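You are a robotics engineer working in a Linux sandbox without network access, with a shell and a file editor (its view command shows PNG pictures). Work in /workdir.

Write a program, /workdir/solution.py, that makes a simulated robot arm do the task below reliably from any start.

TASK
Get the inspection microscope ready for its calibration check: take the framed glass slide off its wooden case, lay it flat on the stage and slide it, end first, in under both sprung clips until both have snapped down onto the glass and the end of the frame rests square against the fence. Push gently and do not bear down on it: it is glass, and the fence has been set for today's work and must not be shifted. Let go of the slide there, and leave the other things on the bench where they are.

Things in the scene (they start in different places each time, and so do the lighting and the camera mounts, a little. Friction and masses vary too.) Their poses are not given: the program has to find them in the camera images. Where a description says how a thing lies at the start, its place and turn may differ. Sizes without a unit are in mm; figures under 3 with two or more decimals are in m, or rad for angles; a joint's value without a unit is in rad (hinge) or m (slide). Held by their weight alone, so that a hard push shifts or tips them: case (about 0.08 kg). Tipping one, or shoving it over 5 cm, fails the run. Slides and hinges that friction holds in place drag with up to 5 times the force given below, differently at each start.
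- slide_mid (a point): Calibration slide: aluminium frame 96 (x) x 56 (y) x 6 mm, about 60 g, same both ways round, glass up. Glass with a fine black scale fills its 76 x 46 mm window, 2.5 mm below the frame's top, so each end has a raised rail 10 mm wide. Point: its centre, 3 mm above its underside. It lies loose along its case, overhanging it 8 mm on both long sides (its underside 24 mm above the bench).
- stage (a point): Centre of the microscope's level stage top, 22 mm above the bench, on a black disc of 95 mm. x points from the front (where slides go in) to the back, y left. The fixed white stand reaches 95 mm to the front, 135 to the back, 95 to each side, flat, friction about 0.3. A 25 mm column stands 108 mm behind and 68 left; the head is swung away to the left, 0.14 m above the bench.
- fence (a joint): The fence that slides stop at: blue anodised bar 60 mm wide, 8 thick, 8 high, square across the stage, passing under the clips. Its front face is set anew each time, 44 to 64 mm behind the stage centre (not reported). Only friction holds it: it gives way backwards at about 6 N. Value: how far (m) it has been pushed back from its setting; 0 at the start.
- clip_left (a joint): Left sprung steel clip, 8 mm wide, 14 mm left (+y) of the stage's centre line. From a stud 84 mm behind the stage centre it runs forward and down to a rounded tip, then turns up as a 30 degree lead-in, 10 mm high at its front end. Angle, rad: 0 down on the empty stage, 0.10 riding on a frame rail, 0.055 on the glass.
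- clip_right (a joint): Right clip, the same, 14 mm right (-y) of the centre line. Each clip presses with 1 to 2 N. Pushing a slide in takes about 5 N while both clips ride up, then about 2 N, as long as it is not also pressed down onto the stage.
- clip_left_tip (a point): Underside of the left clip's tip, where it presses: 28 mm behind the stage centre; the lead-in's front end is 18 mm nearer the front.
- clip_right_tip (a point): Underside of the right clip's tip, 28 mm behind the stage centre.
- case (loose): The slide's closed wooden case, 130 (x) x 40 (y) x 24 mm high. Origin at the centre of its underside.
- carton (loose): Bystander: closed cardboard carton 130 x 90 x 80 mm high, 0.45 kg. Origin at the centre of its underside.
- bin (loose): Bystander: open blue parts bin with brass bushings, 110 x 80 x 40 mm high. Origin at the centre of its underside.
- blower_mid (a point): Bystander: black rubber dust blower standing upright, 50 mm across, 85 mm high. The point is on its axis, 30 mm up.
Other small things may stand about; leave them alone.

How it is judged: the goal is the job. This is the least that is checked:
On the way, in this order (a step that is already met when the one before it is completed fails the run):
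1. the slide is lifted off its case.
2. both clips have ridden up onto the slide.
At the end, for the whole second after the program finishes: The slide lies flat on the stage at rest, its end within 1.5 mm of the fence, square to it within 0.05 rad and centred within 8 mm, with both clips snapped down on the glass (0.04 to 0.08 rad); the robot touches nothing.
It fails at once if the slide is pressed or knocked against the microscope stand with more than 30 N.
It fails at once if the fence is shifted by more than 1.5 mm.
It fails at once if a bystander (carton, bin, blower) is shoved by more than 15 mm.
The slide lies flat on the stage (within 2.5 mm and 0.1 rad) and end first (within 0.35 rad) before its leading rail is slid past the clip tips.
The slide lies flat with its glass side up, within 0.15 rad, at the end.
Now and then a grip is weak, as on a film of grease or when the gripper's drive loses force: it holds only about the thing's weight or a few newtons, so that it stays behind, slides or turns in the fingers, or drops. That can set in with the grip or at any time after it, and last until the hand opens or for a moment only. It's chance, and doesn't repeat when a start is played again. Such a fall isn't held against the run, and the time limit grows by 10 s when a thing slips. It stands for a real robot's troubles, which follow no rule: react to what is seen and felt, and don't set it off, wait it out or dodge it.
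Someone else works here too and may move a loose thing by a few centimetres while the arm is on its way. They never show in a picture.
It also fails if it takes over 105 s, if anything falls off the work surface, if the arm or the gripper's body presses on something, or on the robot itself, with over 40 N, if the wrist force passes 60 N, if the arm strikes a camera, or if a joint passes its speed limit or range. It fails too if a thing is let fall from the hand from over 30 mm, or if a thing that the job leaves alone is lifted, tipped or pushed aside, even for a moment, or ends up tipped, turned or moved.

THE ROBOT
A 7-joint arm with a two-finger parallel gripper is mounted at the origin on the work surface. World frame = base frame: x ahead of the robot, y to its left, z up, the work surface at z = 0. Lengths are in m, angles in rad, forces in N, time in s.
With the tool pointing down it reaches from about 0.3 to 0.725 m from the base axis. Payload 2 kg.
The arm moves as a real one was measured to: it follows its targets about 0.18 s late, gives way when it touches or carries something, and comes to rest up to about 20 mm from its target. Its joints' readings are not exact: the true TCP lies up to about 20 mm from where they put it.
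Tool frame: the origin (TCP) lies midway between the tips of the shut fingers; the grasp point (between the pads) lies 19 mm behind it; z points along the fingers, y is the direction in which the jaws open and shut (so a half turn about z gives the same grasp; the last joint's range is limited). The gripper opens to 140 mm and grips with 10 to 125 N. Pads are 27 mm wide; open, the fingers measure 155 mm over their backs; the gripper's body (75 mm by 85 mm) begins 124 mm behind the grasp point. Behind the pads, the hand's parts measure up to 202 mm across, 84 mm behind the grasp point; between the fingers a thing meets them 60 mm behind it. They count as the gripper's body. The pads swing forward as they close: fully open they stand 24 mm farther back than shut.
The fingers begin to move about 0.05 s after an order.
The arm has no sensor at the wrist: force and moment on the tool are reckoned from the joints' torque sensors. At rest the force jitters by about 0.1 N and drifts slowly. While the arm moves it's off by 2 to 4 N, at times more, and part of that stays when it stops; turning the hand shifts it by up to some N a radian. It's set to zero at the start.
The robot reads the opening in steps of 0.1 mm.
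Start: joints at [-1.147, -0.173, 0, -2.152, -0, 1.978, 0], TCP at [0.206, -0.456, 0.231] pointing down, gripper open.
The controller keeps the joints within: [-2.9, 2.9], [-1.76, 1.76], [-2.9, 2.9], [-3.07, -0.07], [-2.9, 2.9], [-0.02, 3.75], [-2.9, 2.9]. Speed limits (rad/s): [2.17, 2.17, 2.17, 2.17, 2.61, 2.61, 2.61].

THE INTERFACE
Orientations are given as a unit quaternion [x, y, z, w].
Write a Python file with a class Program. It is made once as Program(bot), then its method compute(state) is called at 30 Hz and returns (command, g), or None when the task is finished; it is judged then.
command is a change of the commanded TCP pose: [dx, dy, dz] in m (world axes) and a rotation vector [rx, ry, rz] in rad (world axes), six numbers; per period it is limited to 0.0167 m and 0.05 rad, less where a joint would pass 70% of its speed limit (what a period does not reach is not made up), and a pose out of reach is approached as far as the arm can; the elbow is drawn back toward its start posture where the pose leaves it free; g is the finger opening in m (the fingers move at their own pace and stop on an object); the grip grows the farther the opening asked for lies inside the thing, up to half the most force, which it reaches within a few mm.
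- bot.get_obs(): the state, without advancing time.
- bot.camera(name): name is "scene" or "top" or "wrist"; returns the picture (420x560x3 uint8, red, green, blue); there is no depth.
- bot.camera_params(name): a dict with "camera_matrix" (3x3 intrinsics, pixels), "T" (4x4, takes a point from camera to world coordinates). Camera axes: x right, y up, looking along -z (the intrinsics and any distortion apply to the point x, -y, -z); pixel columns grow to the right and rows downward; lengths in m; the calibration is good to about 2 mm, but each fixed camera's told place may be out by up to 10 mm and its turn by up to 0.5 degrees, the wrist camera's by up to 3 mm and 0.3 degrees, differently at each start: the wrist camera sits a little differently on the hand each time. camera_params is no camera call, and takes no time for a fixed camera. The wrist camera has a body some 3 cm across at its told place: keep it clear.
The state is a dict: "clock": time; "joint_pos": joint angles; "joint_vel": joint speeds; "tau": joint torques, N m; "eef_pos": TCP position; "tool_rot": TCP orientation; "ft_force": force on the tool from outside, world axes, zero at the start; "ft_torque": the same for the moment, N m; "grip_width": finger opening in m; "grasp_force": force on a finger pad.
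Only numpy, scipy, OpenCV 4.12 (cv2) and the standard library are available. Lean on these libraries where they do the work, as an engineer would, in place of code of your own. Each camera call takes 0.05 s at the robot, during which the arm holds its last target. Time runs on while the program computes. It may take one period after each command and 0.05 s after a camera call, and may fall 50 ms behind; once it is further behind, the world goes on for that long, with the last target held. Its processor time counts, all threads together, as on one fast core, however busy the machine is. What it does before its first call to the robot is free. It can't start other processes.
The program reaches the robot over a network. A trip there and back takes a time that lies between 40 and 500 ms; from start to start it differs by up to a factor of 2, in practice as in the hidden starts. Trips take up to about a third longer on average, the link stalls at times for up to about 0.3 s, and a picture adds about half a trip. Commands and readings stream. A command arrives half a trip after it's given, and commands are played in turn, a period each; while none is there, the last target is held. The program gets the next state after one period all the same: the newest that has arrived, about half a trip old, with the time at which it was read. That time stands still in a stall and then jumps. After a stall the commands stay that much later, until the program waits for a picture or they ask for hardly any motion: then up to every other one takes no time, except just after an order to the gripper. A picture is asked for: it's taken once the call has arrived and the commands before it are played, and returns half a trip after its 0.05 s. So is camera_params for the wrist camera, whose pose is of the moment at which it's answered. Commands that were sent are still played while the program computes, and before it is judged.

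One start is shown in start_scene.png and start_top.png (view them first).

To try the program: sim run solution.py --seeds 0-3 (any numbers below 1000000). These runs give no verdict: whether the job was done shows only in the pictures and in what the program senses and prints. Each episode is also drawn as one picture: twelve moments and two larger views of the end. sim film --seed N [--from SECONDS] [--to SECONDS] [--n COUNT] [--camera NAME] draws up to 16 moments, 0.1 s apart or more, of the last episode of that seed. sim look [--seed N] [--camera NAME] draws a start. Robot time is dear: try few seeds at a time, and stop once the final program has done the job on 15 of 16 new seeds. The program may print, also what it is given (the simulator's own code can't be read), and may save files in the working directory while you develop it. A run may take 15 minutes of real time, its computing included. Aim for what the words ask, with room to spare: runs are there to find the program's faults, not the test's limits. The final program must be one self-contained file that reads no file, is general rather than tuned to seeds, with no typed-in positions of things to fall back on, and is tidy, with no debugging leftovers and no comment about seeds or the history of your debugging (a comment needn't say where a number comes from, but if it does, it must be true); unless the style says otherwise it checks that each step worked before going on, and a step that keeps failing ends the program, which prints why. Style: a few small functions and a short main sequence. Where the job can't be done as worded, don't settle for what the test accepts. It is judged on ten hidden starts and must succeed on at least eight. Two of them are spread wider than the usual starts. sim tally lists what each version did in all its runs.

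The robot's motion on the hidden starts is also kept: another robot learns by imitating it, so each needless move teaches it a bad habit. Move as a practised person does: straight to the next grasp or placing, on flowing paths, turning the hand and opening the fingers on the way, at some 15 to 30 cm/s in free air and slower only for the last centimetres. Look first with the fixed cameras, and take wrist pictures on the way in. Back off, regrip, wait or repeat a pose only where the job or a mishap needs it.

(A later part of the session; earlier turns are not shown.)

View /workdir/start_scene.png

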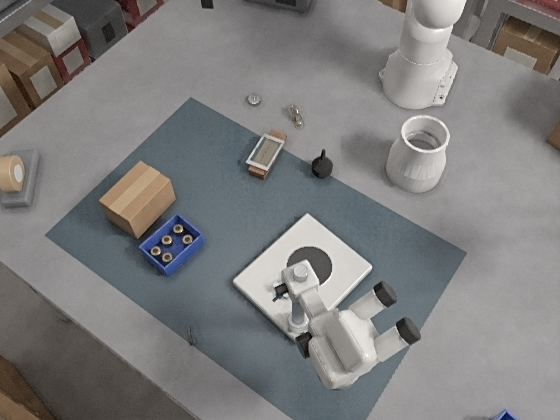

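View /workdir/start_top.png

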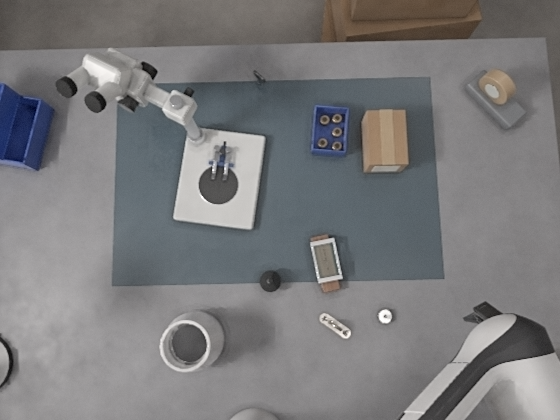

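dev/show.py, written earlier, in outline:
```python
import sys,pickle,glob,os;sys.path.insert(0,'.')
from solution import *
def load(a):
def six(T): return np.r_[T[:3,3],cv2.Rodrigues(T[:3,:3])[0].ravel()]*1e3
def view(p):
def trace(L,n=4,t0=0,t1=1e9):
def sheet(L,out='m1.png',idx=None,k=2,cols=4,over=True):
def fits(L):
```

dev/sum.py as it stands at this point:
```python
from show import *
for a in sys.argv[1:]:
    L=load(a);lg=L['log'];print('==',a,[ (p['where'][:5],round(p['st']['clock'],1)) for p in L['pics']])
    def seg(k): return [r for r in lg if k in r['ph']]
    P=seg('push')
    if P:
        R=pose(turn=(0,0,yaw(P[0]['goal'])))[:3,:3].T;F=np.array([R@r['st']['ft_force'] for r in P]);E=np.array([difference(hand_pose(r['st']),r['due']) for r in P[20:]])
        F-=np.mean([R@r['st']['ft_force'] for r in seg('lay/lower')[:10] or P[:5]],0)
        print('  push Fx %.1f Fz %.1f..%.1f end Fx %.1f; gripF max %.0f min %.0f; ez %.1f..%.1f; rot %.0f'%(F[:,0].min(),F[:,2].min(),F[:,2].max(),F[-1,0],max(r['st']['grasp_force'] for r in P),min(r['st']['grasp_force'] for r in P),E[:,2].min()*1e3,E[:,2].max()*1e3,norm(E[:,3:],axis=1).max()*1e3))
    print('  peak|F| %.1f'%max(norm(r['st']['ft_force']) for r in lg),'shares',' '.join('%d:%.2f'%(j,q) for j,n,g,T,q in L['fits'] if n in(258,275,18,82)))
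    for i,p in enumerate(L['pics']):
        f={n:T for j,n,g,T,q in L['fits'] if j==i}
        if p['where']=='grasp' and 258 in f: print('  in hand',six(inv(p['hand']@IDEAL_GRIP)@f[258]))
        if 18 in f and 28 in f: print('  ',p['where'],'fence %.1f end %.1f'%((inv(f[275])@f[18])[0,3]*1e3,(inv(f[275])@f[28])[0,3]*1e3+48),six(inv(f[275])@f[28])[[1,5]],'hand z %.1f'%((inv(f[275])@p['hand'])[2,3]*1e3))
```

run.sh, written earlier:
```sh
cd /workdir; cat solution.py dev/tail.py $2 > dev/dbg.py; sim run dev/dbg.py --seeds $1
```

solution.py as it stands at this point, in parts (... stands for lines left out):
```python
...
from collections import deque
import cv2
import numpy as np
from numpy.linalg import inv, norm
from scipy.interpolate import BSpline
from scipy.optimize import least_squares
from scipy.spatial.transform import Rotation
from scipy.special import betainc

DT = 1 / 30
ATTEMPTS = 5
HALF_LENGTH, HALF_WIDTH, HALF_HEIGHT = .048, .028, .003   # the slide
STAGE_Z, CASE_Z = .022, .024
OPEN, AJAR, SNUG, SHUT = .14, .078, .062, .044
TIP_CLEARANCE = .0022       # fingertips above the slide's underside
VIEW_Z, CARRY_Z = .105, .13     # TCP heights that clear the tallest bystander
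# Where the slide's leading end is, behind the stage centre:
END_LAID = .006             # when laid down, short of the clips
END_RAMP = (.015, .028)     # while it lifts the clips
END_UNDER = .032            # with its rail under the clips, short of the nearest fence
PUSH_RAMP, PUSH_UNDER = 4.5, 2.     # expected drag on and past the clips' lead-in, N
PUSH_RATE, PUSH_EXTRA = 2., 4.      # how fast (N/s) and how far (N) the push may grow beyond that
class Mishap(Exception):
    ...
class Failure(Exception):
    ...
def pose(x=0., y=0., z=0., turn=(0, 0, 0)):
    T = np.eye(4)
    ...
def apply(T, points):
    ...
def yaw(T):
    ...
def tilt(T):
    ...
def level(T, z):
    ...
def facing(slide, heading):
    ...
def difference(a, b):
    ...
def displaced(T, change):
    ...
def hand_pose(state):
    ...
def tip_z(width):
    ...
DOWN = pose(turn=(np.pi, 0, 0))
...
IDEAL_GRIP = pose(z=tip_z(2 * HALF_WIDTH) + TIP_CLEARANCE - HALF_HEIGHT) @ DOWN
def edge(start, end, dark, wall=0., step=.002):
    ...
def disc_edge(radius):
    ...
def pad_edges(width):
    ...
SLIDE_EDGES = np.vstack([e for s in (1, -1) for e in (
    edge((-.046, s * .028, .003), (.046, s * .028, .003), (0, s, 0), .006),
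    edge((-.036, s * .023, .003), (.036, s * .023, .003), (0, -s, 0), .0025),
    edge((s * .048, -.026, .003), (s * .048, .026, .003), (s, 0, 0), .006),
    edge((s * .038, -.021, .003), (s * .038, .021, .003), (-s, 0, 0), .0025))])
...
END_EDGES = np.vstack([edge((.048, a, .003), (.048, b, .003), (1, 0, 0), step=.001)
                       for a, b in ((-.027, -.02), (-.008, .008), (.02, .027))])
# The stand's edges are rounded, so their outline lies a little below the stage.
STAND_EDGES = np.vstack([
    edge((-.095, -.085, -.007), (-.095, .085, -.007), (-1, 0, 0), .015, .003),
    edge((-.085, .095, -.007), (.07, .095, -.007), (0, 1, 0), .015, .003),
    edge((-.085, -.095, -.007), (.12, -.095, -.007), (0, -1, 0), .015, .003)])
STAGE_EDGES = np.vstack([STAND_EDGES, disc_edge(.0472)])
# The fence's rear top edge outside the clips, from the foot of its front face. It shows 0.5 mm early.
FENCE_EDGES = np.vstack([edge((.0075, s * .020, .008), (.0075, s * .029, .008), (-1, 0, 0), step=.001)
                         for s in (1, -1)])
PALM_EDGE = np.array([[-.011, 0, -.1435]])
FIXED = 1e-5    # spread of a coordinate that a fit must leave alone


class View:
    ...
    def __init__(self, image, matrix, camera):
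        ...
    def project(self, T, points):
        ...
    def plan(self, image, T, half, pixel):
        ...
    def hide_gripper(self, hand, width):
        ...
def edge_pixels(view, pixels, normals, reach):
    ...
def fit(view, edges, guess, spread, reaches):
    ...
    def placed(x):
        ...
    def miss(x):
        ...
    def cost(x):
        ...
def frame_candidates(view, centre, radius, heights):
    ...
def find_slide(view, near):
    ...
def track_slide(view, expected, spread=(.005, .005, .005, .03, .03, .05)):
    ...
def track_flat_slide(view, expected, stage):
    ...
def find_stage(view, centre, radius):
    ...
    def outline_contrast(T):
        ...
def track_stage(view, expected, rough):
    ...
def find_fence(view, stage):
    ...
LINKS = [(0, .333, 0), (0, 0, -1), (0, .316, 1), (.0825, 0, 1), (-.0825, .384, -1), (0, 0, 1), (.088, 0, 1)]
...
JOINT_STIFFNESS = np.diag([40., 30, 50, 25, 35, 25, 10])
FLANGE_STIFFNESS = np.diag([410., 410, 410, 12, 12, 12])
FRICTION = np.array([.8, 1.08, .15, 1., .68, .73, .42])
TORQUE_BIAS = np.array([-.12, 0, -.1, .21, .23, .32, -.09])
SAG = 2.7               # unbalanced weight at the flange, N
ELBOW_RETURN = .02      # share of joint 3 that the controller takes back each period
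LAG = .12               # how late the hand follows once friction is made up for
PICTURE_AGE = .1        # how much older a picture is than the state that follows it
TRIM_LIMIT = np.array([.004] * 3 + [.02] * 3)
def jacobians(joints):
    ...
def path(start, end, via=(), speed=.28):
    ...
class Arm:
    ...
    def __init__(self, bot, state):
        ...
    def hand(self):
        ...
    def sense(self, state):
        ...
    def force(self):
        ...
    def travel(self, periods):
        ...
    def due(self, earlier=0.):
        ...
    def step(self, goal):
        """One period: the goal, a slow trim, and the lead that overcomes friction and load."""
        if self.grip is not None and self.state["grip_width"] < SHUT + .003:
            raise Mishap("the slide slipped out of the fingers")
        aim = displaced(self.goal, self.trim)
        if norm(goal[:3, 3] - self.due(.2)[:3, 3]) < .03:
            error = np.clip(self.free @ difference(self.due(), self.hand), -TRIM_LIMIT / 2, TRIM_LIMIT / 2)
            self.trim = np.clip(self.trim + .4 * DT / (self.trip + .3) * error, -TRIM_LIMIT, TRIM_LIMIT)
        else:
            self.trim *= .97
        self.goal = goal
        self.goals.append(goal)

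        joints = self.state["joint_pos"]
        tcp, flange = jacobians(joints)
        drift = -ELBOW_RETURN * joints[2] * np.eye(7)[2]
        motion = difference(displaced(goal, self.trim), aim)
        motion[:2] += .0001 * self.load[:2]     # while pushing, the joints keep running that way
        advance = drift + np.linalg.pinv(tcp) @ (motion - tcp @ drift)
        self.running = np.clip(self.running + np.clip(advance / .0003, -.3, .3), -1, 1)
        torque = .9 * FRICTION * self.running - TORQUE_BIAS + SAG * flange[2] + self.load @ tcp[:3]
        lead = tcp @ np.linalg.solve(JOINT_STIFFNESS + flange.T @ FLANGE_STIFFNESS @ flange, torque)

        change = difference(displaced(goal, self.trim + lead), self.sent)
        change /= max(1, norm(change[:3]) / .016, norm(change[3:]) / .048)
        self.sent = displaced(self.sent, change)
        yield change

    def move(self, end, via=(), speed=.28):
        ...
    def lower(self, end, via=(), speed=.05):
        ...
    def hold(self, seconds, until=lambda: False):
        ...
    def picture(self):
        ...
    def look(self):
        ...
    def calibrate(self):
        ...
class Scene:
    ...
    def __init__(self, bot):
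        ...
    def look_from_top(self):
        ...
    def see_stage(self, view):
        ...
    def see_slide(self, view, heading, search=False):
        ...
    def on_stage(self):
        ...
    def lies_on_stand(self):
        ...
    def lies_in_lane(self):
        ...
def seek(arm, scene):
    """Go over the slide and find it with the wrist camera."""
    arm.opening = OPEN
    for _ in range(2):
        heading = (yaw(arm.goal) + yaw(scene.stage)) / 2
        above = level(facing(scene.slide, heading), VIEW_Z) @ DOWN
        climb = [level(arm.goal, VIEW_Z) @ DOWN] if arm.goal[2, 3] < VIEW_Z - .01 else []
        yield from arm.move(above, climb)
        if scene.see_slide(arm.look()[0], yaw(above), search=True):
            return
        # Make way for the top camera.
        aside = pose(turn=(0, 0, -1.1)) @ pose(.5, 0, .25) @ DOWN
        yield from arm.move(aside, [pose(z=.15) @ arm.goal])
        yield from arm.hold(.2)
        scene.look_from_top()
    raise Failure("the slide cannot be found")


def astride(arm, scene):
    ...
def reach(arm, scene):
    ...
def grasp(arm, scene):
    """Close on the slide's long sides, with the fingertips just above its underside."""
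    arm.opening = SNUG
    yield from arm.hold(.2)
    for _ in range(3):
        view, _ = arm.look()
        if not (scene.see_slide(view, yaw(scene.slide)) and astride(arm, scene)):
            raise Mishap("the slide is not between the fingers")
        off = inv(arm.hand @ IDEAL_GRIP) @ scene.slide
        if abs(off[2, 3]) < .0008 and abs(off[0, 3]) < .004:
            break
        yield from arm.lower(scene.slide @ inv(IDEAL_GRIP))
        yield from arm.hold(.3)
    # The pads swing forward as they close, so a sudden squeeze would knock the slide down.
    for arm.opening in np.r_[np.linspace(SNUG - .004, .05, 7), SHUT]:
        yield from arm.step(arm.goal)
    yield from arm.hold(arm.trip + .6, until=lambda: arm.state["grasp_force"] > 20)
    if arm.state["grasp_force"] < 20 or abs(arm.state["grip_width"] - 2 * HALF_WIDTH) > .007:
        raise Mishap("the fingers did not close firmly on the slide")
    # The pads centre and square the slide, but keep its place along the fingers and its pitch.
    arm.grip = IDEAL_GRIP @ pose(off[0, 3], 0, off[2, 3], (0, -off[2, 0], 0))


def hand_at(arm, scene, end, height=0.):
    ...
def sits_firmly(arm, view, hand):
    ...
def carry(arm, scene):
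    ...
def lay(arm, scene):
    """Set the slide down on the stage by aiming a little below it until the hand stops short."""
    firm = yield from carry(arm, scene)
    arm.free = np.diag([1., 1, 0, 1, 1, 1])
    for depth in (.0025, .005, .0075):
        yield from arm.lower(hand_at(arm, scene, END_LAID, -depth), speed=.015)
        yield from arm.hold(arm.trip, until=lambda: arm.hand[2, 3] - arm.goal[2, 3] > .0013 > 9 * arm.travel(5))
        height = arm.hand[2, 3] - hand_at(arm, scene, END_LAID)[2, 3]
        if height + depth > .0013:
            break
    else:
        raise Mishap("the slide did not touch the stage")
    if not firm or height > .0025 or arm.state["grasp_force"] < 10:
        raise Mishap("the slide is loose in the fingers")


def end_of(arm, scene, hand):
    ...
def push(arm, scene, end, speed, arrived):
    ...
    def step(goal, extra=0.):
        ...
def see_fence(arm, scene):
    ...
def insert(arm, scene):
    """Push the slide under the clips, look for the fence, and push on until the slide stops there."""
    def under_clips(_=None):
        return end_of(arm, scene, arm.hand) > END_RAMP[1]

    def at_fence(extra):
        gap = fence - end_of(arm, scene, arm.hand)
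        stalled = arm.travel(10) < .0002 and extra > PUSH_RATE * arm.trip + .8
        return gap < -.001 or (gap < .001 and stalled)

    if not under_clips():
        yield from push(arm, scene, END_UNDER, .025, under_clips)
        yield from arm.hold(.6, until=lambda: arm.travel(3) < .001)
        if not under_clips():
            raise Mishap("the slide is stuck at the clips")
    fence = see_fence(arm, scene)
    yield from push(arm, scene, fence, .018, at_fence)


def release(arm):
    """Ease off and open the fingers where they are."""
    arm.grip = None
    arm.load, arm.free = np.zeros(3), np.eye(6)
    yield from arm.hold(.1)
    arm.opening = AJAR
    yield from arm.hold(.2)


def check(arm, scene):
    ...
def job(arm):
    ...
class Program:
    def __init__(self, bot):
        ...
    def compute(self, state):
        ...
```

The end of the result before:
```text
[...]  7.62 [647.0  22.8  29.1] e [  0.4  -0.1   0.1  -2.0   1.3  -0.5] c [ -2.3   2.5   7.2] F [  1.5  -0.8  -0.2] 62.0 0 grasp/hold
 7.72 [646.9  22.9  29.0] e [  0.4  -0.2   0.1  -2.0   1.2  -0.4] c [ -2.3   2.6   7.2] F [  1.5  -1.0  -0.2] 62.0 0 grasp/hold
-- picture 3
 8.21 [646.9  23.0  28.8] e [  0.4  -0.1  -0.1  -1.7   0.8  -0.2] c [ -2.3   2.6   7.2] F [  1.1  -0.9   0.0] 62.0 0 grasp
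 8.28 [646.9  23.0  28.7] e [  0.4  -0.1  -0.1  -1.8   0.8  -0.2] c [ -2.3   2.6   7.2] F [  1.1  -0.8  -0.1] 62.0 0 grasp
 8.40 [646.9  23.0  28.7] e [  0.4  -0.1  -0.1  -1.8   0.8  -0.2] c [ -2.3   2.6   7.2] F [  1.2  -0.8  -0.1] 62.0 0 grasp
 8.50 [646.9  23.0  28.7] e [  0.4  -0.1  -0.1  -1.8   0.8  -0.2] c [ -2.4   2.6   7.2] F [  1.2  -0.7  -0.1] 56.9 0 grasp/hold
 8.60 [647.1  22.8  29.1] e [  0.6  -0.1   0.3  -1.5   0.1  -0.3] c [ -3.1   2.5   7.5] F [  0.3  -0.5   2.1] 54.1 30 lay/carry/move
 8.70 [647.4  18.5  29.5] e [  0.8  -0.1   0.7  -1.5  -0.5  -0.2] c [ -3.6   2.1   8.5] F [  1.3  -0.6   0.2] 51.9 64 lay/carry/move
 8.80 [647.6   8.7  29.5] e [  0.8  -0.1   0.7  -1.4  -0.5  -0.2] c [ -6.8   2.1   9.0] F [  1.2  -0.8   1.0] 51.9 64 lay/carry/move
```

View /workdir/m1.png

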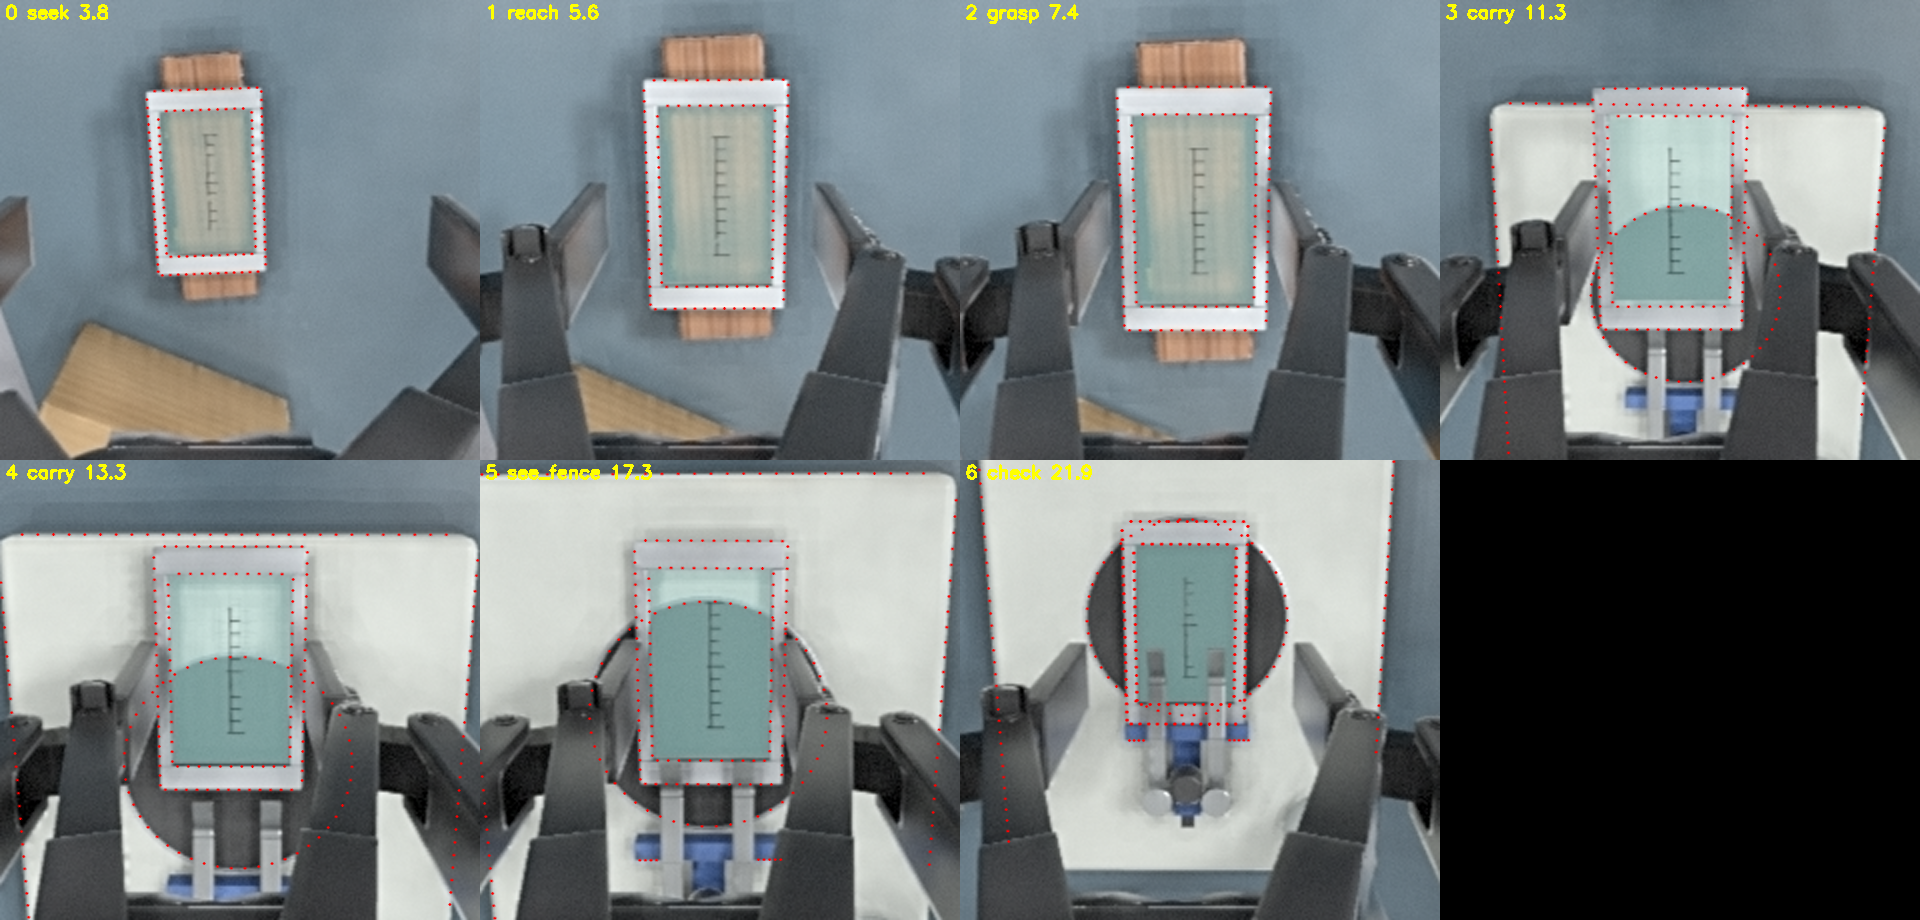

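```bash
cd /workdir; python3 dev/show.py 2197866 2 17.3 21 | cut -c1-160;python3 dev/show.py 2197895 3 19 22 | cut -c1-160 | grep -v "^[0-9] "; cat > dev/zf.py <<'E'
from show import *
ims=[]
for a in sys.argv[1:]:
    L=load(a);p=L['pics'][-1];v=view(p);f={n:T for j,n,g,T,q in L['fits'] if j==len(L['pics'])-1}
    ims.append(v.plan(p['img'],f[18]@pose(0,0,.007,(0,0,np.pi/2)),235,.00014)[100:-80]);cv2.putText(ims[-1],a,(5,20),0,.6,(255,0,0),2)
while len(ims)%4: ims.append(0*ims[0])
cv2.imwrite('m2.png',np.vstack([np.hstack(ims[i:i+4]) for i in range(0,len(ims),4)])[...,::-1])
E
python3 dev/zf.py 2194928 2196013 2196032 2196065 2197866 2197895 2197884
```

View /workdir/m2.png

```text
17.39 [582.9 134.2  27.4] e [  7.7  -0.8   0.3  -1.4  -7.8  -0.7] c [  7.8   3.6   5.3] F [ -1.5  -3.2   2.8] 51.9 64 insert/push/step
17.46 [582.9 134.2  27.4] e [  7.7  -0.8   0.3  -1.4  -7.8  -0.7] c [  7.6   3.6   5.2] F [ -1.5  -3.2   2.8] 51.9 64 insert/push/step
17.52 [582.9 134.2  27.4] e [  7.7  -0.8   0.3  -1.4  -7.8  -0.7] c [  7.6   3.6   5.2] F [ -1.5  -3.2   2.8] 51.9 64 insert/push/step
17.58 [582.9 134.3  27.4] e [  7.7  -0.8   0.3  -1.4  -7.8  -0.7] c [  7.5   3.7   5.2] F [ -1.4  -3.2   2.8] 51.9 64 insert/push/step
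17.63 [582.9 134.3  27.4] e [  7.7  -0.8   0.3  -1.4  -7.8  -0.7] c [  7.5   3.7   5.2] F [ -1.5  -3.2   2.8] 51.9 64 insert/push/step
17.72 [582.8 134.4  27.4] e [  7.7  -0.8   0.3  -1.4  -7.8  -0.7] c [  7.5   3.7   5.2] F [ -1.4  -3.2   2.7] 51.9 64 insert/push/step
17.77 [582.8 134.5  27.4] e [  7.7  -0.8   0.3  -1.4  -7.8  -0.7] c [  7.5   3.7   5.2] F [ -1.4  -3.2   2.8] 51.9 64 insert/push/step
17.83 [582.8 134.5  27.4] e [  7.6  -0.8  -0.0  -1.3  -7.8  -0.7] c [  7.5   3.8   5.2] F [ -1.5  -3.2   2.9] 51.9 64 insert/push/step
17.93 [582.8 134.6  27.4] e [  7.2  -0.8   0.0  -1.1  -7.6  -0.7] c [  7.5   3.8   5.2] F [ -1.4  -3.1   2.6] 51.9 64 insert/push/step
18.00 [582.8 134.6  27.4] e [  6.5  -0.8   0.0  -0.9  -7.5  -0.6] c [  7.5   3.8   5.2] F [ -1.2  -3.0   1.8] 51.9 64 insert/push/step
18.04 [582.8 134.7  27.5] e [  5.6  -0.8   0.0  -0.7  -7.4  -0.6] c [  7.5   3.9   5.2] F [ -1.1  -3.0   1.4] 51.9 64 insert/push/step
18.12 [582.8 134.7  27.5] e [  4.6  -0.8   0.1  -0.4  -6.7  -0.5] c [  7.5   3.9   5.2] F [ -1.5  -3.0   1.4] 51.9 64 insert/push/step
18.20 [582.8 134.7  27.5] e [  3.5  -0.8   0.1  -0.4  -5.2  -0.5] c [  7.5   3.9   5.2] F [ -2.3  -3.2   1.7] 51.9 64 insert/push/step
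18.26 [582.8 134.7  27.5] e [  2.4  -0.8   0.0  -0.5  -3.6  -0.4] c [  7.5   4.0   5.2] F [ -2.3  -3.1   1.6] 51.9 64 insert/push/step
18.31 [582.9 134.7  27.5] e [  1.3  -0.8   0.0  -0.7  -2.1  -0.4] c [  7.5   4.0   5.2] F [ -2.6  -2.8   1.9] 51.9 64 insert/push/step
18.38 [583.3 134.8  27.4] e [  0.7  -0.7   0.0  -0.7  -0.6  -0.4] c [  7.5   4.0   5.2] F [ -2.8  -2.7   1.7] 51.9 64 insert/push/step
18.46 [584.0 134.9  27.5] e [  0.5  -0.6   0.0  -0.6  -0.0  -0.3] c [  7.5   4.0   5.2] F [ -2.5  -2.3   1.5] 51.9 64 insert/push/step
18.53 [584.9 135.1  27.5] e [  0.5  -0.4   0.0  -0.5   0.3  -0.3] c [  7.5   4.1   5.2] F [ -2.4  -2.6   1.5] 51.9 64 insert/push/step
18.59 [585.5 135.2  27.5] e [  0.4  -0.3   0.0  -0.4   0.5  -0.3] c [  7.5   4.1   5.2] F [ -2.5  -2.1   1.8] 51.9 64 insert/push/step
18.66 [586.2 135.3  27.5] e [  0.5  -0.2   0.0  -0.2   0.6  -0.2] c [  7.5   4.1   5.2] F [ -3.1  -2.7   1.7] 51.9 64 insert/push/step
18.73 [586.7 135.3  27.5] e [  0.6  -0.1   0.1  -0.2   0.9  -0.2] c [  7.6   4.1   5.3] F [ -3.7  -2.5   3.0] 51.9 64 insert/push/step
18.79 [586.7 135.3  27.5] e [  0.3  -0.2   0.1  -0.3   2.1  -0.1] c [  8.0   4.1   5.4] F [ -3.2  -2.7   2.0] 51.9 64 insert/push/step
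18.86 [586.7 135.3  27.5] e [  0.1  -0.2   0.0  -0.4   2.7  -0.1] c [  8.4   4.1   5.5] F [ -3.3  -2.7   2.0] 51.9 64 insert/push/step
18.93 [586.7 135.3  27.5] e [ -0.0  -0.2   0.0  -0.5   3.0  -0.1] c [  8.8   4.1   5.6] F [ -3.3  -2.7   2.1] 51.9 64 insert/push/step
19.00 [586.7 135.3  27.5] e [ -0.1  -0.2   0.0  -0.5   3.1  -0.0] c [  9.3   4.2   5.7] F [ -3.3  -2.7   2.1] 51.9 64 insert/push/step
19.06 [586.7 135.3  27.5] e [ -0.1  -0.2   0.0  -0.5   3.1  -0.0] c [  9.8   4.2   5.8] F [ -3.4  -2.7   2.1] 51.9 64 insert/push/step
19.12 [586.7 135.3  27.5] e [ -0.1  -0.2   0.0  -0.5   3.1  -0.0] c [ 10.3   4.2   6.0] F [ -3.4  -2.7   2.1] 51.9 64 insert/push/step
19.20 [586.7 135.3  27.5] e [ -0.1  -0.2   0.1  -0.5   3.0  -0.0] c [ 10.8   4.2   6.1] F [ -3.6  -2.7   2.1] 51.9 64 insert/push/step
19.26 [586.8 135.3  27.5] e [ -0.1  -0.2   0.1  -0.5   3.0   0.0] c [ 11.2   4.3   6.2] F [ -3.7  -2.7   2.0] 51.9 64 insert/push/step
19.33 [586.8 135.3  27.5] e [ -0.1  -0.2   0.1  -0.5   3.0   0.0] c [ 11.7   4.3   6.3] F [ -3.7  -2.6   2.0] 51.9 64 insert/push/step
19.39 [586.8 135.3  27.5] e [ -0.1  -0.2   0.1  -0.5   3.0   0.0] c [ 12.2   4.3   6.5] F [ -3.8  -2.6   1.9] 51.9 64 insert/push/step
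19.44 [586.8 135.3  27.5] e [ -0.1  -0.2   0.1  -0.5   3.0   0.0] c [ 12.7   4.3   6.6] F [ -3.9  -2.6   2.0] 51.9 64 insert/push/step
19.52 [586.8 135.3  27.5] e [ -0.0  -0.2   0.1  -0.5   3.0   0.0] c [  9.4   4.2   5.7] F [ -3.9  -2.7   1.9] 51.9 64 insert/push/step
19.57 [586.8 135.3  27.5] e [ -0.0  -0.2   0.1  -0.5   3.0   0.0] c [  8.2   4.2   5.4] F [ -4.0  -2.6   2.0] 51.9 64 insert/push/step
19.66 [586.8 135.3  27.5] e [ -0.0  -0.2   0.1  -0.5   3.0   0.1] c [  0.9   4.0   4.4] F [ -4.1  -2.6   2.0] 51.9 64 release/hold
19.73 [586.8 135.3  27.5] e [ -0.0  -0.2   0.1  -0.5   3.0   0.0] c [  1.0   4.1   4.4] F [ -4.2  -2.6   1.9] 51.9 64 release/hold
19.78 [586.8 135.3  27.5] e [ -0.0  -0.2   0.1  -0.5   2.9   0.1] c [  1.1   4.2   4.5] F [ -4.2  -2.7   1.9] 51.9 64 release/hold
19.87 [586.8 135.3  27.5] e [ -0.0  -0.1   0.1  -0.5   3.0   0.0] c [  0.1   3.9   4.8] F [ -4.1  -2.8   2.3] 51.9 64 release/hold
19.93 [586.8 135.3  27.5] e [ -0.1  -0.1   0.1  -0.6   3.1   0.1] c [ -1.6   3.5   6.3] F [ -3.7  -2.8   2.3] 51.9 64 check/move
19.99 [586.6 135.3  27.5] e [ -0.2  -0.1   0.0  -0.7   3.5   0.1] c [ -2.9   3.1   8.5] F [ -1.8  -3.0   1.7] 51.9 64 check/move
20.04 [586.6 135.3  27.4] e [ -0.2  -0.1  -0.0  -0.7   3.5   0.2] c [ -3.2   3.0   9.2] F [ -1.1  -2.8  -1.9] 54.4 28 check/move
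20.12 [586.4 135.6  27.1] e [ -0.4   0.1  -0.3  -0.1   4.2   0.4] c [ -3.2   2.9   9.9] F [ -1.1  -2.0   2.0] 74.2 0 check/move
20.19 [586.3 135.9  27.1] e [ -0.5   0.5  -0.3   0.5   4.3   0.6] c [ -2.7   3.0  10.0] F [ -0.9  -1.9   1.7] 78.0 0 check/move
20.26 [586.4 136.2  27.2] e [ -0.4   0.7  -0.3   0.9   4.0   0.9] c [ -2.7   3.0  10.0] F [ -0.9  -2.2   1.5] 78.0 0 check/move
20.33 [586.3 136.4  27.2] e [ -0.5   0.9  -0.3   0.9   4.0   1.1] c [ -2.7   2.9  10.0] F [ -1.1  -2.2   1.5] 78.0 0 check/move
20.38 [586.4 136.5  27.3] e [ -0.4   1.0  -0.4   0.9   3.8   1.1] c [ -2.7   2.8  10.0] F [ -1.0  -2.2   1.1] 78.0 0 check/move
20.47 [587.2 136.6  28.9] e [  0.4   1.1  -1.3   1.3   1.3   1.2] c [ -2.7   2.8   9.9] F [ -0.3  -2.0   0.6] 78.0 0 check/move
20.52 [587.6 136.6  31.4] e [  0.8   1.1  -3.4   1.1   1.0   1.1] c [ -2.8   2.8   9.9] F [  0.2  -1.9  -0.4] 78.0 0 check/move
20.60 [588.3 136.5  36.7] e [  1.5   1.0  -4.1   0.4   2.0   0.9] c [ -2.8   2.4   9.9] F [  1.0  -2.6  -0.0] 78.0 0 check/move
20.67 [589.2 136.5  43.2] e [  2.4   1.0  -4.4  -0.1   2.0   0.7] c [ -2.7   1.5   9.9] F [  0.5  -2.5  -0.2] 78.0 0 check/move
20.72 [589.8 136.5  48.6] e [  3.0   1.0  -5.8  -0.4   1.5   0.5] c [ -3.5  -0.0   9.7] F [  0.3  -4.3   1.0] 78.0 0 check/move
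20.79 [590.5 136.5  57.0] e [  3.7   1.0  -3.8  -0.8   0.2   0.4] c [ -4.0  -1.7   9.0] F [ -0.1  -2.4   0.3] 78.0 0 check/move
-1 82 [ -3.9   0.1  -2.6   0.4  -0.2   0.7] 0.83 d [ -3.9   0.1  -2.6   0.4  -0.2   0.7]
0 258 [541.0 -356.4  32.7 -46.0  18.8 -618.6] 0.98 d [  1.4  -0.1   2.7 -48.9   1.9  79.4]
1 258 [541.4 -355.0  33.1 -31.3   1.2 -616.2] 0.97 d [ -0.5   1.4   0.5  19.1 -12.1   2.2]
2 258 [541.5 -353.8  32.2 -26.3   1.8 -614.6] 0.94 d [ -0.6   1.0  -0.9   4.5   2.1   1.6]
3 258 [541.2 -353.9  31.5 -24.7   2.6 -615.4] 0.95 d [ -0.2  -0.3  -0.7   1.2   1.2  -0.8]
4 175 [603.1  49.9  27.3  -0.3  -1.6 -141.1] 0.71 d [ 13.9  -6.0   5.3  -0.2  -1.7 -19.5]
4 275 [603.0  50.1  27.9  -7.6 -10.4 -141.7] 0.75 d [ -0.1   0.2   0.5  -6.6  -9.2  -0.6]
4 258 [547.5  62.2  85.9  -3.1   7.5 -124.7] 0.56 d [  0.1   0.2   0.1   2.2   6.8  -2.6]
5 275 [603.5  51.4  27.9  -7.8 -11.1 -139.7] 0.83 d [  0.3   1.4   0.1  -0.1  -0.7   2.0]
5 258 [560.1  56.6  38.3 -17.7 -16.6 -147.5] 0.73 d [ -0.7   0.5   1.2  -6.5  -5.5  -8.5]
6 275 [602.4  51.5  27.1  -8.0 -11.7 -140.8] 0.79 d [ -1.2  -0.1  -0.8  -0.1  -0.6  -1.1]
6 258 [594.8  52.1  30.0  -8.0 -11.7 -142.3] 0.61 d [ -0.5   0.2   0.0  -0.0  -0.0  -1.7]
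6 28 [595.2  52.0  30.0  -8.0 -11.7 -142.3] 1.00 d [  0.4   0.0   0.0   0.0   0.0   0.0]
6 18 [646.8  45.2  27.6  -8.0 -11.7 -140.8] 0.83 d [  0.4   0.0   0.0   0.0   0.0   0.0]
7 258 [598.8  50.8  32.0 -21.8  -6.0 -146.8] 0.77 d [ -1.0  -1.1   1.1 -13.6   2.0  -6.1]
7 275 [603.0  49.9  27.8  -8.8 -12.0 -143.1] 0.83 d [  0.9  -1.5   0.7  -0.8  -0.3  -2.4]
7 258 [599.1  50.7  30.8  -8.8 -12.0 -145.9] 0.74 d [  0.3  -0.0   0.0  -0.0  -0.0   0.8]
7 28 [599.2  50.7  30.8  -8.8 -12.0 -145.9] 1.00 d [  0.1   0.0   0.0   0.0   0.0   0.0]
7 18 [647.3  43.5  28.4  -8.8 -12.0 -143.1] 0.83 d [  0.2   0.0   0.0   0.0   0.0   0.0]
19.07 [502.8 339.2  28.6] e [  2.7  -0.5   0.3  -0.4   0.2   1.4] c [  7.5   3.0   5.0] F [ -0.4  -0.2   0.6] 51.9 63 insert/push/step
19.18 [504.9 339.4  28.6] e [  2.6  -0.3   0.2  -0.6   0.1   1.5] c [  7.5   3.0   5.0] F [ -0.0   0.5   0.0] 51.9 63 insert/push/step
19.26 [506.3 339.6  28.6] e [  2.1  -0.2   0.2  -0.7  -0.0   1.5] c [  7.5   3.0   5.0] F [ -0.2   0.1  -0.1] 51.9 63 insert/push/step
19.39 [508.3 339.9  28.6] e [  2.4   0.1   0.2  -0.8  -0.2   1.6] c [  7.5   3.0   5.0] F [ -0.1   0.3   0.4] 51.9 63 insert/push/step
19.48 [509.6 340.0  28.6] e [  2.3   0.2   0.2  -0.9  -0.4   1.6] c [  7.5   3.0   5.0] F [  0.1   0.6   0.8] 51.9 63 insert/push/step
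19.59 [510.5 340.2  28.5] e [  2.0   0.4   0.1  -1.0   0.4   1.1] c [  7.5   3.0   5.1] F [ -0.5   1.3   1.1] 51.9 63 insert/push/step
19.65 [510.5 340.1  28.6] e [  1.2   0.3   0.2  -1.5   1.5   0.7] c [  7.5   3.1   5.1] F [ -0.7   1.4   0.9] 51.9 63 insert/push/step
19.78 [510.5 340.1  28.7] e [  0.5   0.3   0.3  -1.9   3.0   0.4] c [  7.4   3.2   5.1] F [ -1.1   1.2   1.1] 51.9 63 insert/push/step
19.88 [510.5 340.1  28.7] e [  0.1   0.3   0.3  -2.0   3.7   0.3] c [  7.7   3.4   5.2] F [ -1.1   1.2   1.2] 51.9 63 insert/push/step
19.93 [510.5 340.1  28.7] e [ -0.1   0.3   0.3  -2.1   3.9   0.3] c [  8.3   3.5   5.3] F [ -1.3   1.4   1.3] 51.9 63 insert/push/step
20.08 [510.5 340.1  28.7] e [ -0.2   0.3   0.3  -2.1   4.2   0.2] c [  8.9   3.5   5.5] F [ -1.2   1.3   1.1] 51.9 63 insert/push/step
20.18 [510.5 340.1  28.7] e [ -0.3   0.3   0.3  -2.1   4.2   0.2] c [  9.7   3.5   5.6] F [ -1.2   1.3   1.1] 51.9 63 insert/push/step
20.26 [510.5 340.1  28.7] e [ -0.3   0.3   0.3  -2.1   4.2   0.2] c [ 10.5   3.3   5.8] F [ -1.2   1.3   1.1] 51.9 63 insert/push/step
20.39 [510.5 340.1  28.7] e [ -0.3   0.3   0.3  -2.1   4.2   0.2] c [ 11.4   3.1   5.9] F [ -1.3   1.2   1.1] 51.9 63 insert/push/step
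20.49 [510.6 340.1  28.7] e [ -0.2   0.3   0.3  -2.1   4.2   0.2] c [ 12.1   3.1   6.1] F [ -1.4   1.3   1.0] 51.9 63 insert/push/step
20.58 [510.6 340.1  28.7] e [ -0.2   0.3   0.3  -2.1   4.2   0.2] c [ 12.8   3.1   6.2] F [ -1.5   1.3   1.0] 51.9 63 insert/push/step
20.66 [510.6 340.1  28.7] e [ -0.2   0.3   0.3  -2.1   4.2   0.2] c [  9.5   2.9   5.5] F [ -1.7   1.4   1.0] 51.9 63 insert/push/step
20.79 [510.6 340.1  28.8] e [ -0.2   0.3   0.3  -1.9   4.2   0.2] c [  0.7   2.8   4.6] F [ -2.1   1.5   0.9] 51.9 63 release/hold
20.89 [510.6 340.1  28.8] e [ -0.2   0.3   0.4  -1.6   4.4   0.2] c [ -0.1   3.2   4.9] F [ -2.3   1.5   1.1] 51.9 63 release/hold
20.98 [510.6 340.1  28.8] e [ -0.2   0.3   0.4  -1.5   4.5   0.2] c [ -0.9   3.4   5.4] F [ -2.5   1.6   1.1] 51.9 63 release/hold
21.06 [510.6 340.1  28.8] e [ -0.2   0.3   0.4  -1.4   4.5   0.2] c [ -2.8   2.0   7.4] F [ -2.6   1.4   1.2] 51.9 63 check/move
21.18 [510.5 340.1  28.7] e [ -0.3   0.3   0.3  -1.4   4.9   0.0] c [ -3.4   1.6   8.8] F [ -1.2   1.5   1.3] 51.9 63 check/move
21.28 [510.4 340.1  28.5] e [ -0.5   0.2   0.1  -1.5   5.4  -0.1] c [ -3.5   1.5   9.8] F [  1.9   2.5   0.8] 61.8 0 check/move
21.39 [510.3 340.1  28.5] e [ -0.5   0.3   0.1  -1.5   5.3   0.1] c [ -2.9   1.8  10.0] F [  1.4   1.9   0.4] 78.0 0 check/move
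21.49 [510.4 340.4  28.5] e [ -0.4   0.6   0.1  -1.1   4.8   0.3] c [ -3.0   1.8   9.9] F [  1.5   2.1   0.8] 78.0 0 check/move
21.58 [510.4 340.6  28.7] e [ -0.4   0.7   0.3  -1.0   4.6   0.5] c [ -3.1   1.7   9.9] F [  1.1   2.3   0.7] 78.0 0 check/move
21.68 [511.0 341.0  30.2] e [  0.2   1.2  -0.9   0.3   2.6   0.7] c [ -3.1   1.5   9.8] F [  1.6   2.6   1.0] 78.0 0 check/move
21.78 [511.9 341.6  36.2] e [  1.1   1.7  -2.5   0.0   2.6   0.7] c [ -2.7   0.7   9.8] F [  2.3   1.3   0.6] 78.0 0 check/move
21.89 [513.1 342.2  46.6] e [  2.3   2.4  -2.0  -0.2   2.3   0.7] c [ -3.5  -1.5   9.5] F [  2.0   1.1   0.6] 78.0 0 check/move
21.96 [513.7 342.6  54.0] e [  2.9   2.8  -4.6   0.0   1.4   0.7] c [ -3.3  -3.0   8.4] F [  2.9   1.6  -0.5] 78.0 0 check/move
-1 82 [ -2.2   0.7  -1.2  -0.9   0.0  -1.4] 0.85 d [ -2.2   0.7  -1.2  -0.9   0.0  -1.4]
```

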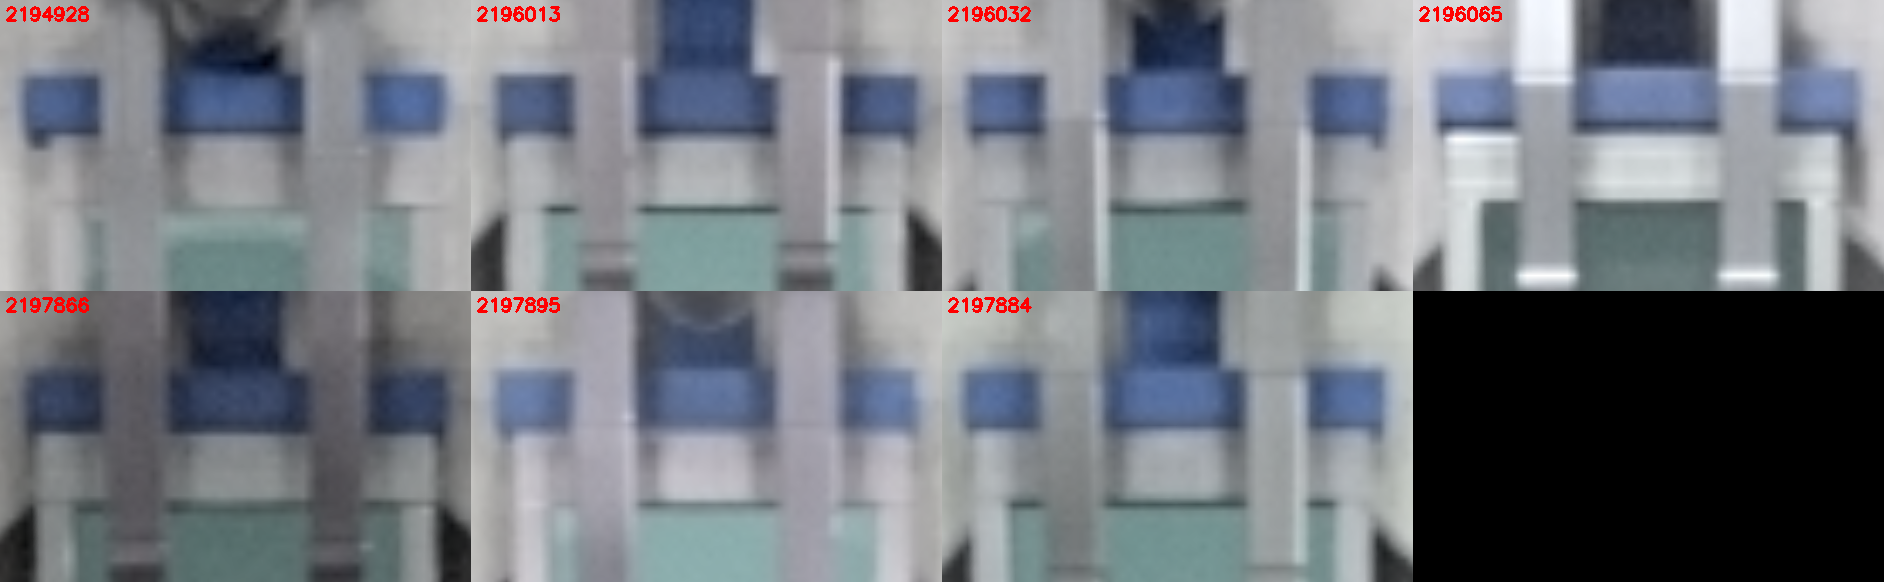

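```bash
cd /workdir; python3 - <<'E'
s=open('solution.py').read()
def rep(a,b):
    global s
    assert a in s,a
    s=s.replace(a,b)
def between(a,b,new):
    global s
    i=s.index(a);j=s.index(b,i);s=s[:i]+new+s[j:]
rep("SHUT = .14, .078, .062, .044","SHUT = .14, .078, .062, .052\nFIRM = 28                   # least pad force of a sound grip, N; SHUT gives about 40")
rep("It shows 0.5 mm early","It shows 0.3 mm early");rep(".0075, s * .020",".0077, s * .020");rep(".0075, s * .029",".0077, s * .029")
rep('''self.state["grip_width"] < SHUT + .003:''','''self.state["grip_width"] < SHUT + .0007 and self.state["grasp_force"] < 5:''')
rep("if abs(off[2, 3]) < .0008 and","if -.0015 < off[2, 3] < .0008 and")
rep("np.r_[np.linspace(SNUG - .004, .05, 7), SHUT]","np.linspace(SNUG - .004, SHUT, 6)")
rep('["grasp_force"] > 20','["grasp_force"] > FIRM');rep('["grasp_force"] < 20','["grasp_force"] < FIRM');rep('["grasp_force"] < 10','["grasp_force"] < FIRM')
rep("2 * HALF_WIDTH) > .007","2 * HALF_WIDTH) > .005")
rep("> END_RAMP[1]\n","> END_RAMP[1] + .002\n")
between("    if not under_clips():\n        yield from push","    yield from push(arm, scene, fence",'''    for _ in range(2):
        if not under_clips():
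            yield from push(arm, scene, END_UNDER, .025, under_clips)
            yield from arm.hold(.6, until=lambda: arm.travel(3) < .001)
            if not under_clips():
                break
        fence = see_fence(arm, scene)
        if under_clips():
            yield from push(arm, scene, fence, .018, at_fence)
            return
    raise Mishap("the slide is stuck at the clips")
#CUT''')
rep("#CUT    yield from push(arm, scene, fence, .018, at_fence)\n","")
rep('''    arm.load, arm.free = np.zeros(3), np.eye(6)
    yield from arm.hold(.1)
    arm.opening = AJAR
''','''    arm.load, arm.free, arm.opening = np.zeros(3), np.eye(6), AJAR
''')
open('solution.py','w').write(s)
E
cat > dev/drop.py <<'E'
_D={'n':0}
def _hook(s,st,r):
    # test only: let go once, when the commanded hand has covered a share of the way
    if 'u' not in _D: _D['u']=[.03,.35,.62,.9][int(_L['top_p']['T'][0,3]*1e5)%4] if U is None else U;print('drop at',_D['u'])
    if 'carry/move' in _L['log'][-1]['ph'] and _D['n']==0:
        p=s.arm.goal[:3,3];_D.setdefault('p0',p)
        u=(p[1]-_D['p0'][1])/(.12-_D['p0'][1]) if _D['u']>.05 else p[2]-_D['p0'][2]+.029
        if u>_D['u']:_D['n']=1
    if 0<_D['n']<7: _D['n']+=1;return r[0],.062
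    return r
U=None
E
sh dev/run.sh 8-11 dev/drop.py | tee out.txt | grep -v drawn; python3 dev/sum.py $(grep -o 'run_[0-9]*' out.txt | cut -c5-)
```

```text
seed 8: ran (26.36 s, 0.17 s of it while the program computed)
  peaks (forces smoothed over 0.04 s; joint_speed as a share of its limit): {'wrist_N': 5.67, 'joint_speed': 0.39}
  printed:
    drop at 0.62
    Trying again: the slide slipped out of the fingers
    Done: the slide lies 0.4 mm from the fence, -0.1 mm off centre, -0.002 rad askew
    /workdir/data/run_219887537.pkl trip 0.31
seed 9: ran (31.77 s, 0.23 s of it while the program computed)
  peaks (forces smoothed over 0.04 s; joint_speed as a share of its limit): {'wrist_N': 6.16, 'joint_speed': 0.28}
  printed:
    drop at 0.35
    Trying again: the slide slipped out of the fingers
    Done: the slide lies -0.1 mm from the fence, 0.2 mm off centre, -0.001 rad askew
    /workdir/data/run_219892110.pkl trip 0.47
seed 10: ran (30.67 s, 0.33 s of it while the program computed)
  peaks (forces smoothed over 0.04 s; joint_speed as a share of its limit): {'wrist_N': 5.91, 'joint_speed': 0.26}
  printed:
    drop at 0.62
    Trying again: the slide slipped out of the fingers
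    Trying again: the slide is loose in the fingers
    Done: the slide lies 0.5 mm from the fence, 0.1 mm off centre, -0.006 rad askew
    /workdir/data/run_219890052.pkl trip 0.43
seed 11: ran (35.31 s, 0.33 s of it while the program computed)
  peaks (forces smoothed over 0.04 s; joint_speed as a share of its limit): {'wrist_N': 8.85, 'joint_speed': 0.37}
  printed:
    drop at 0.35
    Trying again: the slide slipped out of the fingers
    Trying again: the slide is loose in the fingers
    Done: the slide lies -0.0 mm from the fence, 1.4 mm off centre, 0.001 rad askew
    /workdir/data/run_219900007.pkl trip 0.49
4 run
== 219887537 [('seek', 3.1), ('reach', 4.6), ('grasp', 6.2), ('job', 8.8), ('reach', 10.8), ('grasp', 12.4), ('carry', 14.7), ('carry', 16.3), ('see_f', 20.3), ('check', 24.9)]
  push Fx -7.6 Fz -2.3..2.1 end Fx -5.7; gripF max 39 min 39; ez -0.0..1.0; rot 10
  peak|F| 7.0 shares -1:0.85 0:0.99 1:0.98 2:0.95 3:0.99 3:0.95 4:0.89 4:0.87 5:0.89 5:0.76 6:0.92 6:0.65 7:0.88 7:0.65 8:0.82 8:0.69 8:0.89 9:0.79 9:0.92 9:0.85 9:0.50
  in hand [ -0.5   0.6  -0.7  -9.6 -11.6  -0.2]
  in hand [  0.0  -0.1   0.2  -0.4  -8.1  -1.3]
   see_fence fence 60.8 end 39.6 [  1.2  -6.4] hand z 1.0
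   check fence 61.2 end 60.8 [ -0.1  -1.6] hand z 51.5
== 219892110 [('seek', 3.9), ('reach', 5.7), ('grasp', 7.4), ('job', 10.0), ('reach', 12.7), ('reach', 14.7), ('grasp', 16.4), ('carry', 19.4), ('carry', 21.2), ('see_f', 25.4), ('check', 30.3)]
  push Fx -7.6 Fz -2.8..3.6 end Fx -4.6; gripF max 40 min 40; ez -0.3..0.8; rot 7
  peak|F| 7.5 shares -1:0.88 0:0.94 1:0.81 2:0.91 3:1.00 4:0.44 4:0.90 5:0.90 6:0.89 7:0.93 7:0.58 8:0.94 8:0.76 9:0.88 9:0.56 9:0.94 10:0.84 10:0.92 10:0.85 10:0.83
  in hand [  0.4   0.6  -0.5   3.2  -9.4  -2.1]
  in hand [  0.6   0.3  -0.7   8.2  31.9   1.9]
   see_fence fence 57.5 end 32.8 [  0.1  -1.2] hand z 0.6
   check fence 57.4 end 57.5 [  0.2  -0.7] hand z 51.2
== 219890052 [('seek', 3.4), ('reach', 5.4), ('grasp', 7.2), ('job', 10.2), ('reach', 12.4), ('grasp', 14.0), ('carry', 16.2), ('carry', 18.0), ('job', 20.1), ('grasp', 21.7), ('see_f', 24.7), ('check', 29.1)]
  push Fx -5.8 Fz -1.2..4.7 end Fx -2.0; gripF max 40 min 37; ez -0.1..0.6; rot 7
  peak|F| 7.7 shares -1:0.88 0:0.95 1:0.98 2:0.90 3:0.17 3:0.99 3:0.48 4:0.81 4:0.51 5:0.77 5:0.53 6:0.81 6:0.49 7:0.92 7:0.76 8:0.74 8:0.74 8:0.74 8:0.32 8:0.74 8:0.74 8:0.74 8:0.33 8:0.92 8:0.72 9:0.71 9:0.93 9:0.71 10:0.83 10:0.64 10:0.83 11:0.80 11:0.91 11:0.81 11:1.00
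  in hand [  0.1   0.7  -0.7  -1.9   3.9  -0.5]
  in hand [ -0.6  -0.2  -0.4  32.9  15.3  -2.3]
  in hand [ -1.1  -0.2   0.4  -0.2   5.4  -3.0]
   see_fence fence 53.5 end 40.0 [  0.1  -1.0] hand z 0.1
   check fence 53.8 end 53.3 [  0.1  -6.3] hand z 50.4
== 219900007 [('seek', 3.7), ('reach', 5.7), ('grasp', 7.4), ('grasp', 9.0), ('grasp', 10.5), ('job', 13.2), ('reach', 15.8), ('grasp', 17.5), ('carry', 20.4), ('carry', 22.3), ('job', 24.6), ('grasp', 26.3), ('see_f', 29.6), ('check', 33.8)]
  push Fx -7.0 Fz -1.4..6.1 end Fx -2.9; gripF max 40 min 37; ez -0.1..0.6; rot 8
  peak|F| 21.7 shares -1:0.87 0:0.96 1:0.91 2:0.85 3:0.89 4:0.97 5:0.96 6:0.86 7:0.98 8:0.67 8:0.55 9:0.71 9:0.73 10:0.28 10:0.68 10:0.33 10:0.47 10:0.35 10:0.68 10:0.33 10:0.48 10:0.79 10:0.68 11:0.72 11:0.68 11:0.72 12:0.76 12:0.65 12:1.00 13:0.82 13:0.78 13:0.81 13:1.00
  in hand [  0.7   0.9  -1.9  -6.6 -11.8  -1.6]
  in hand [ -1.4   1.2   1.5  26.0   0.4   1.4]
  in hand [  0.3   0.6  -0.6  -6.3   5.7   1.1]
  in hand [ -2.5  -0.4  -0.6   6.5  -1.8   0.8]
  in hand [ -2.8   1.2   0.3   0.5   5.0   0.3]
   see_fence fence 45.9 end 39.7 [  1.7  -4.1] hand z -0.0
   check fence 45.7 end 45.7 [  1.4   1.3] hand z 50.0
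```

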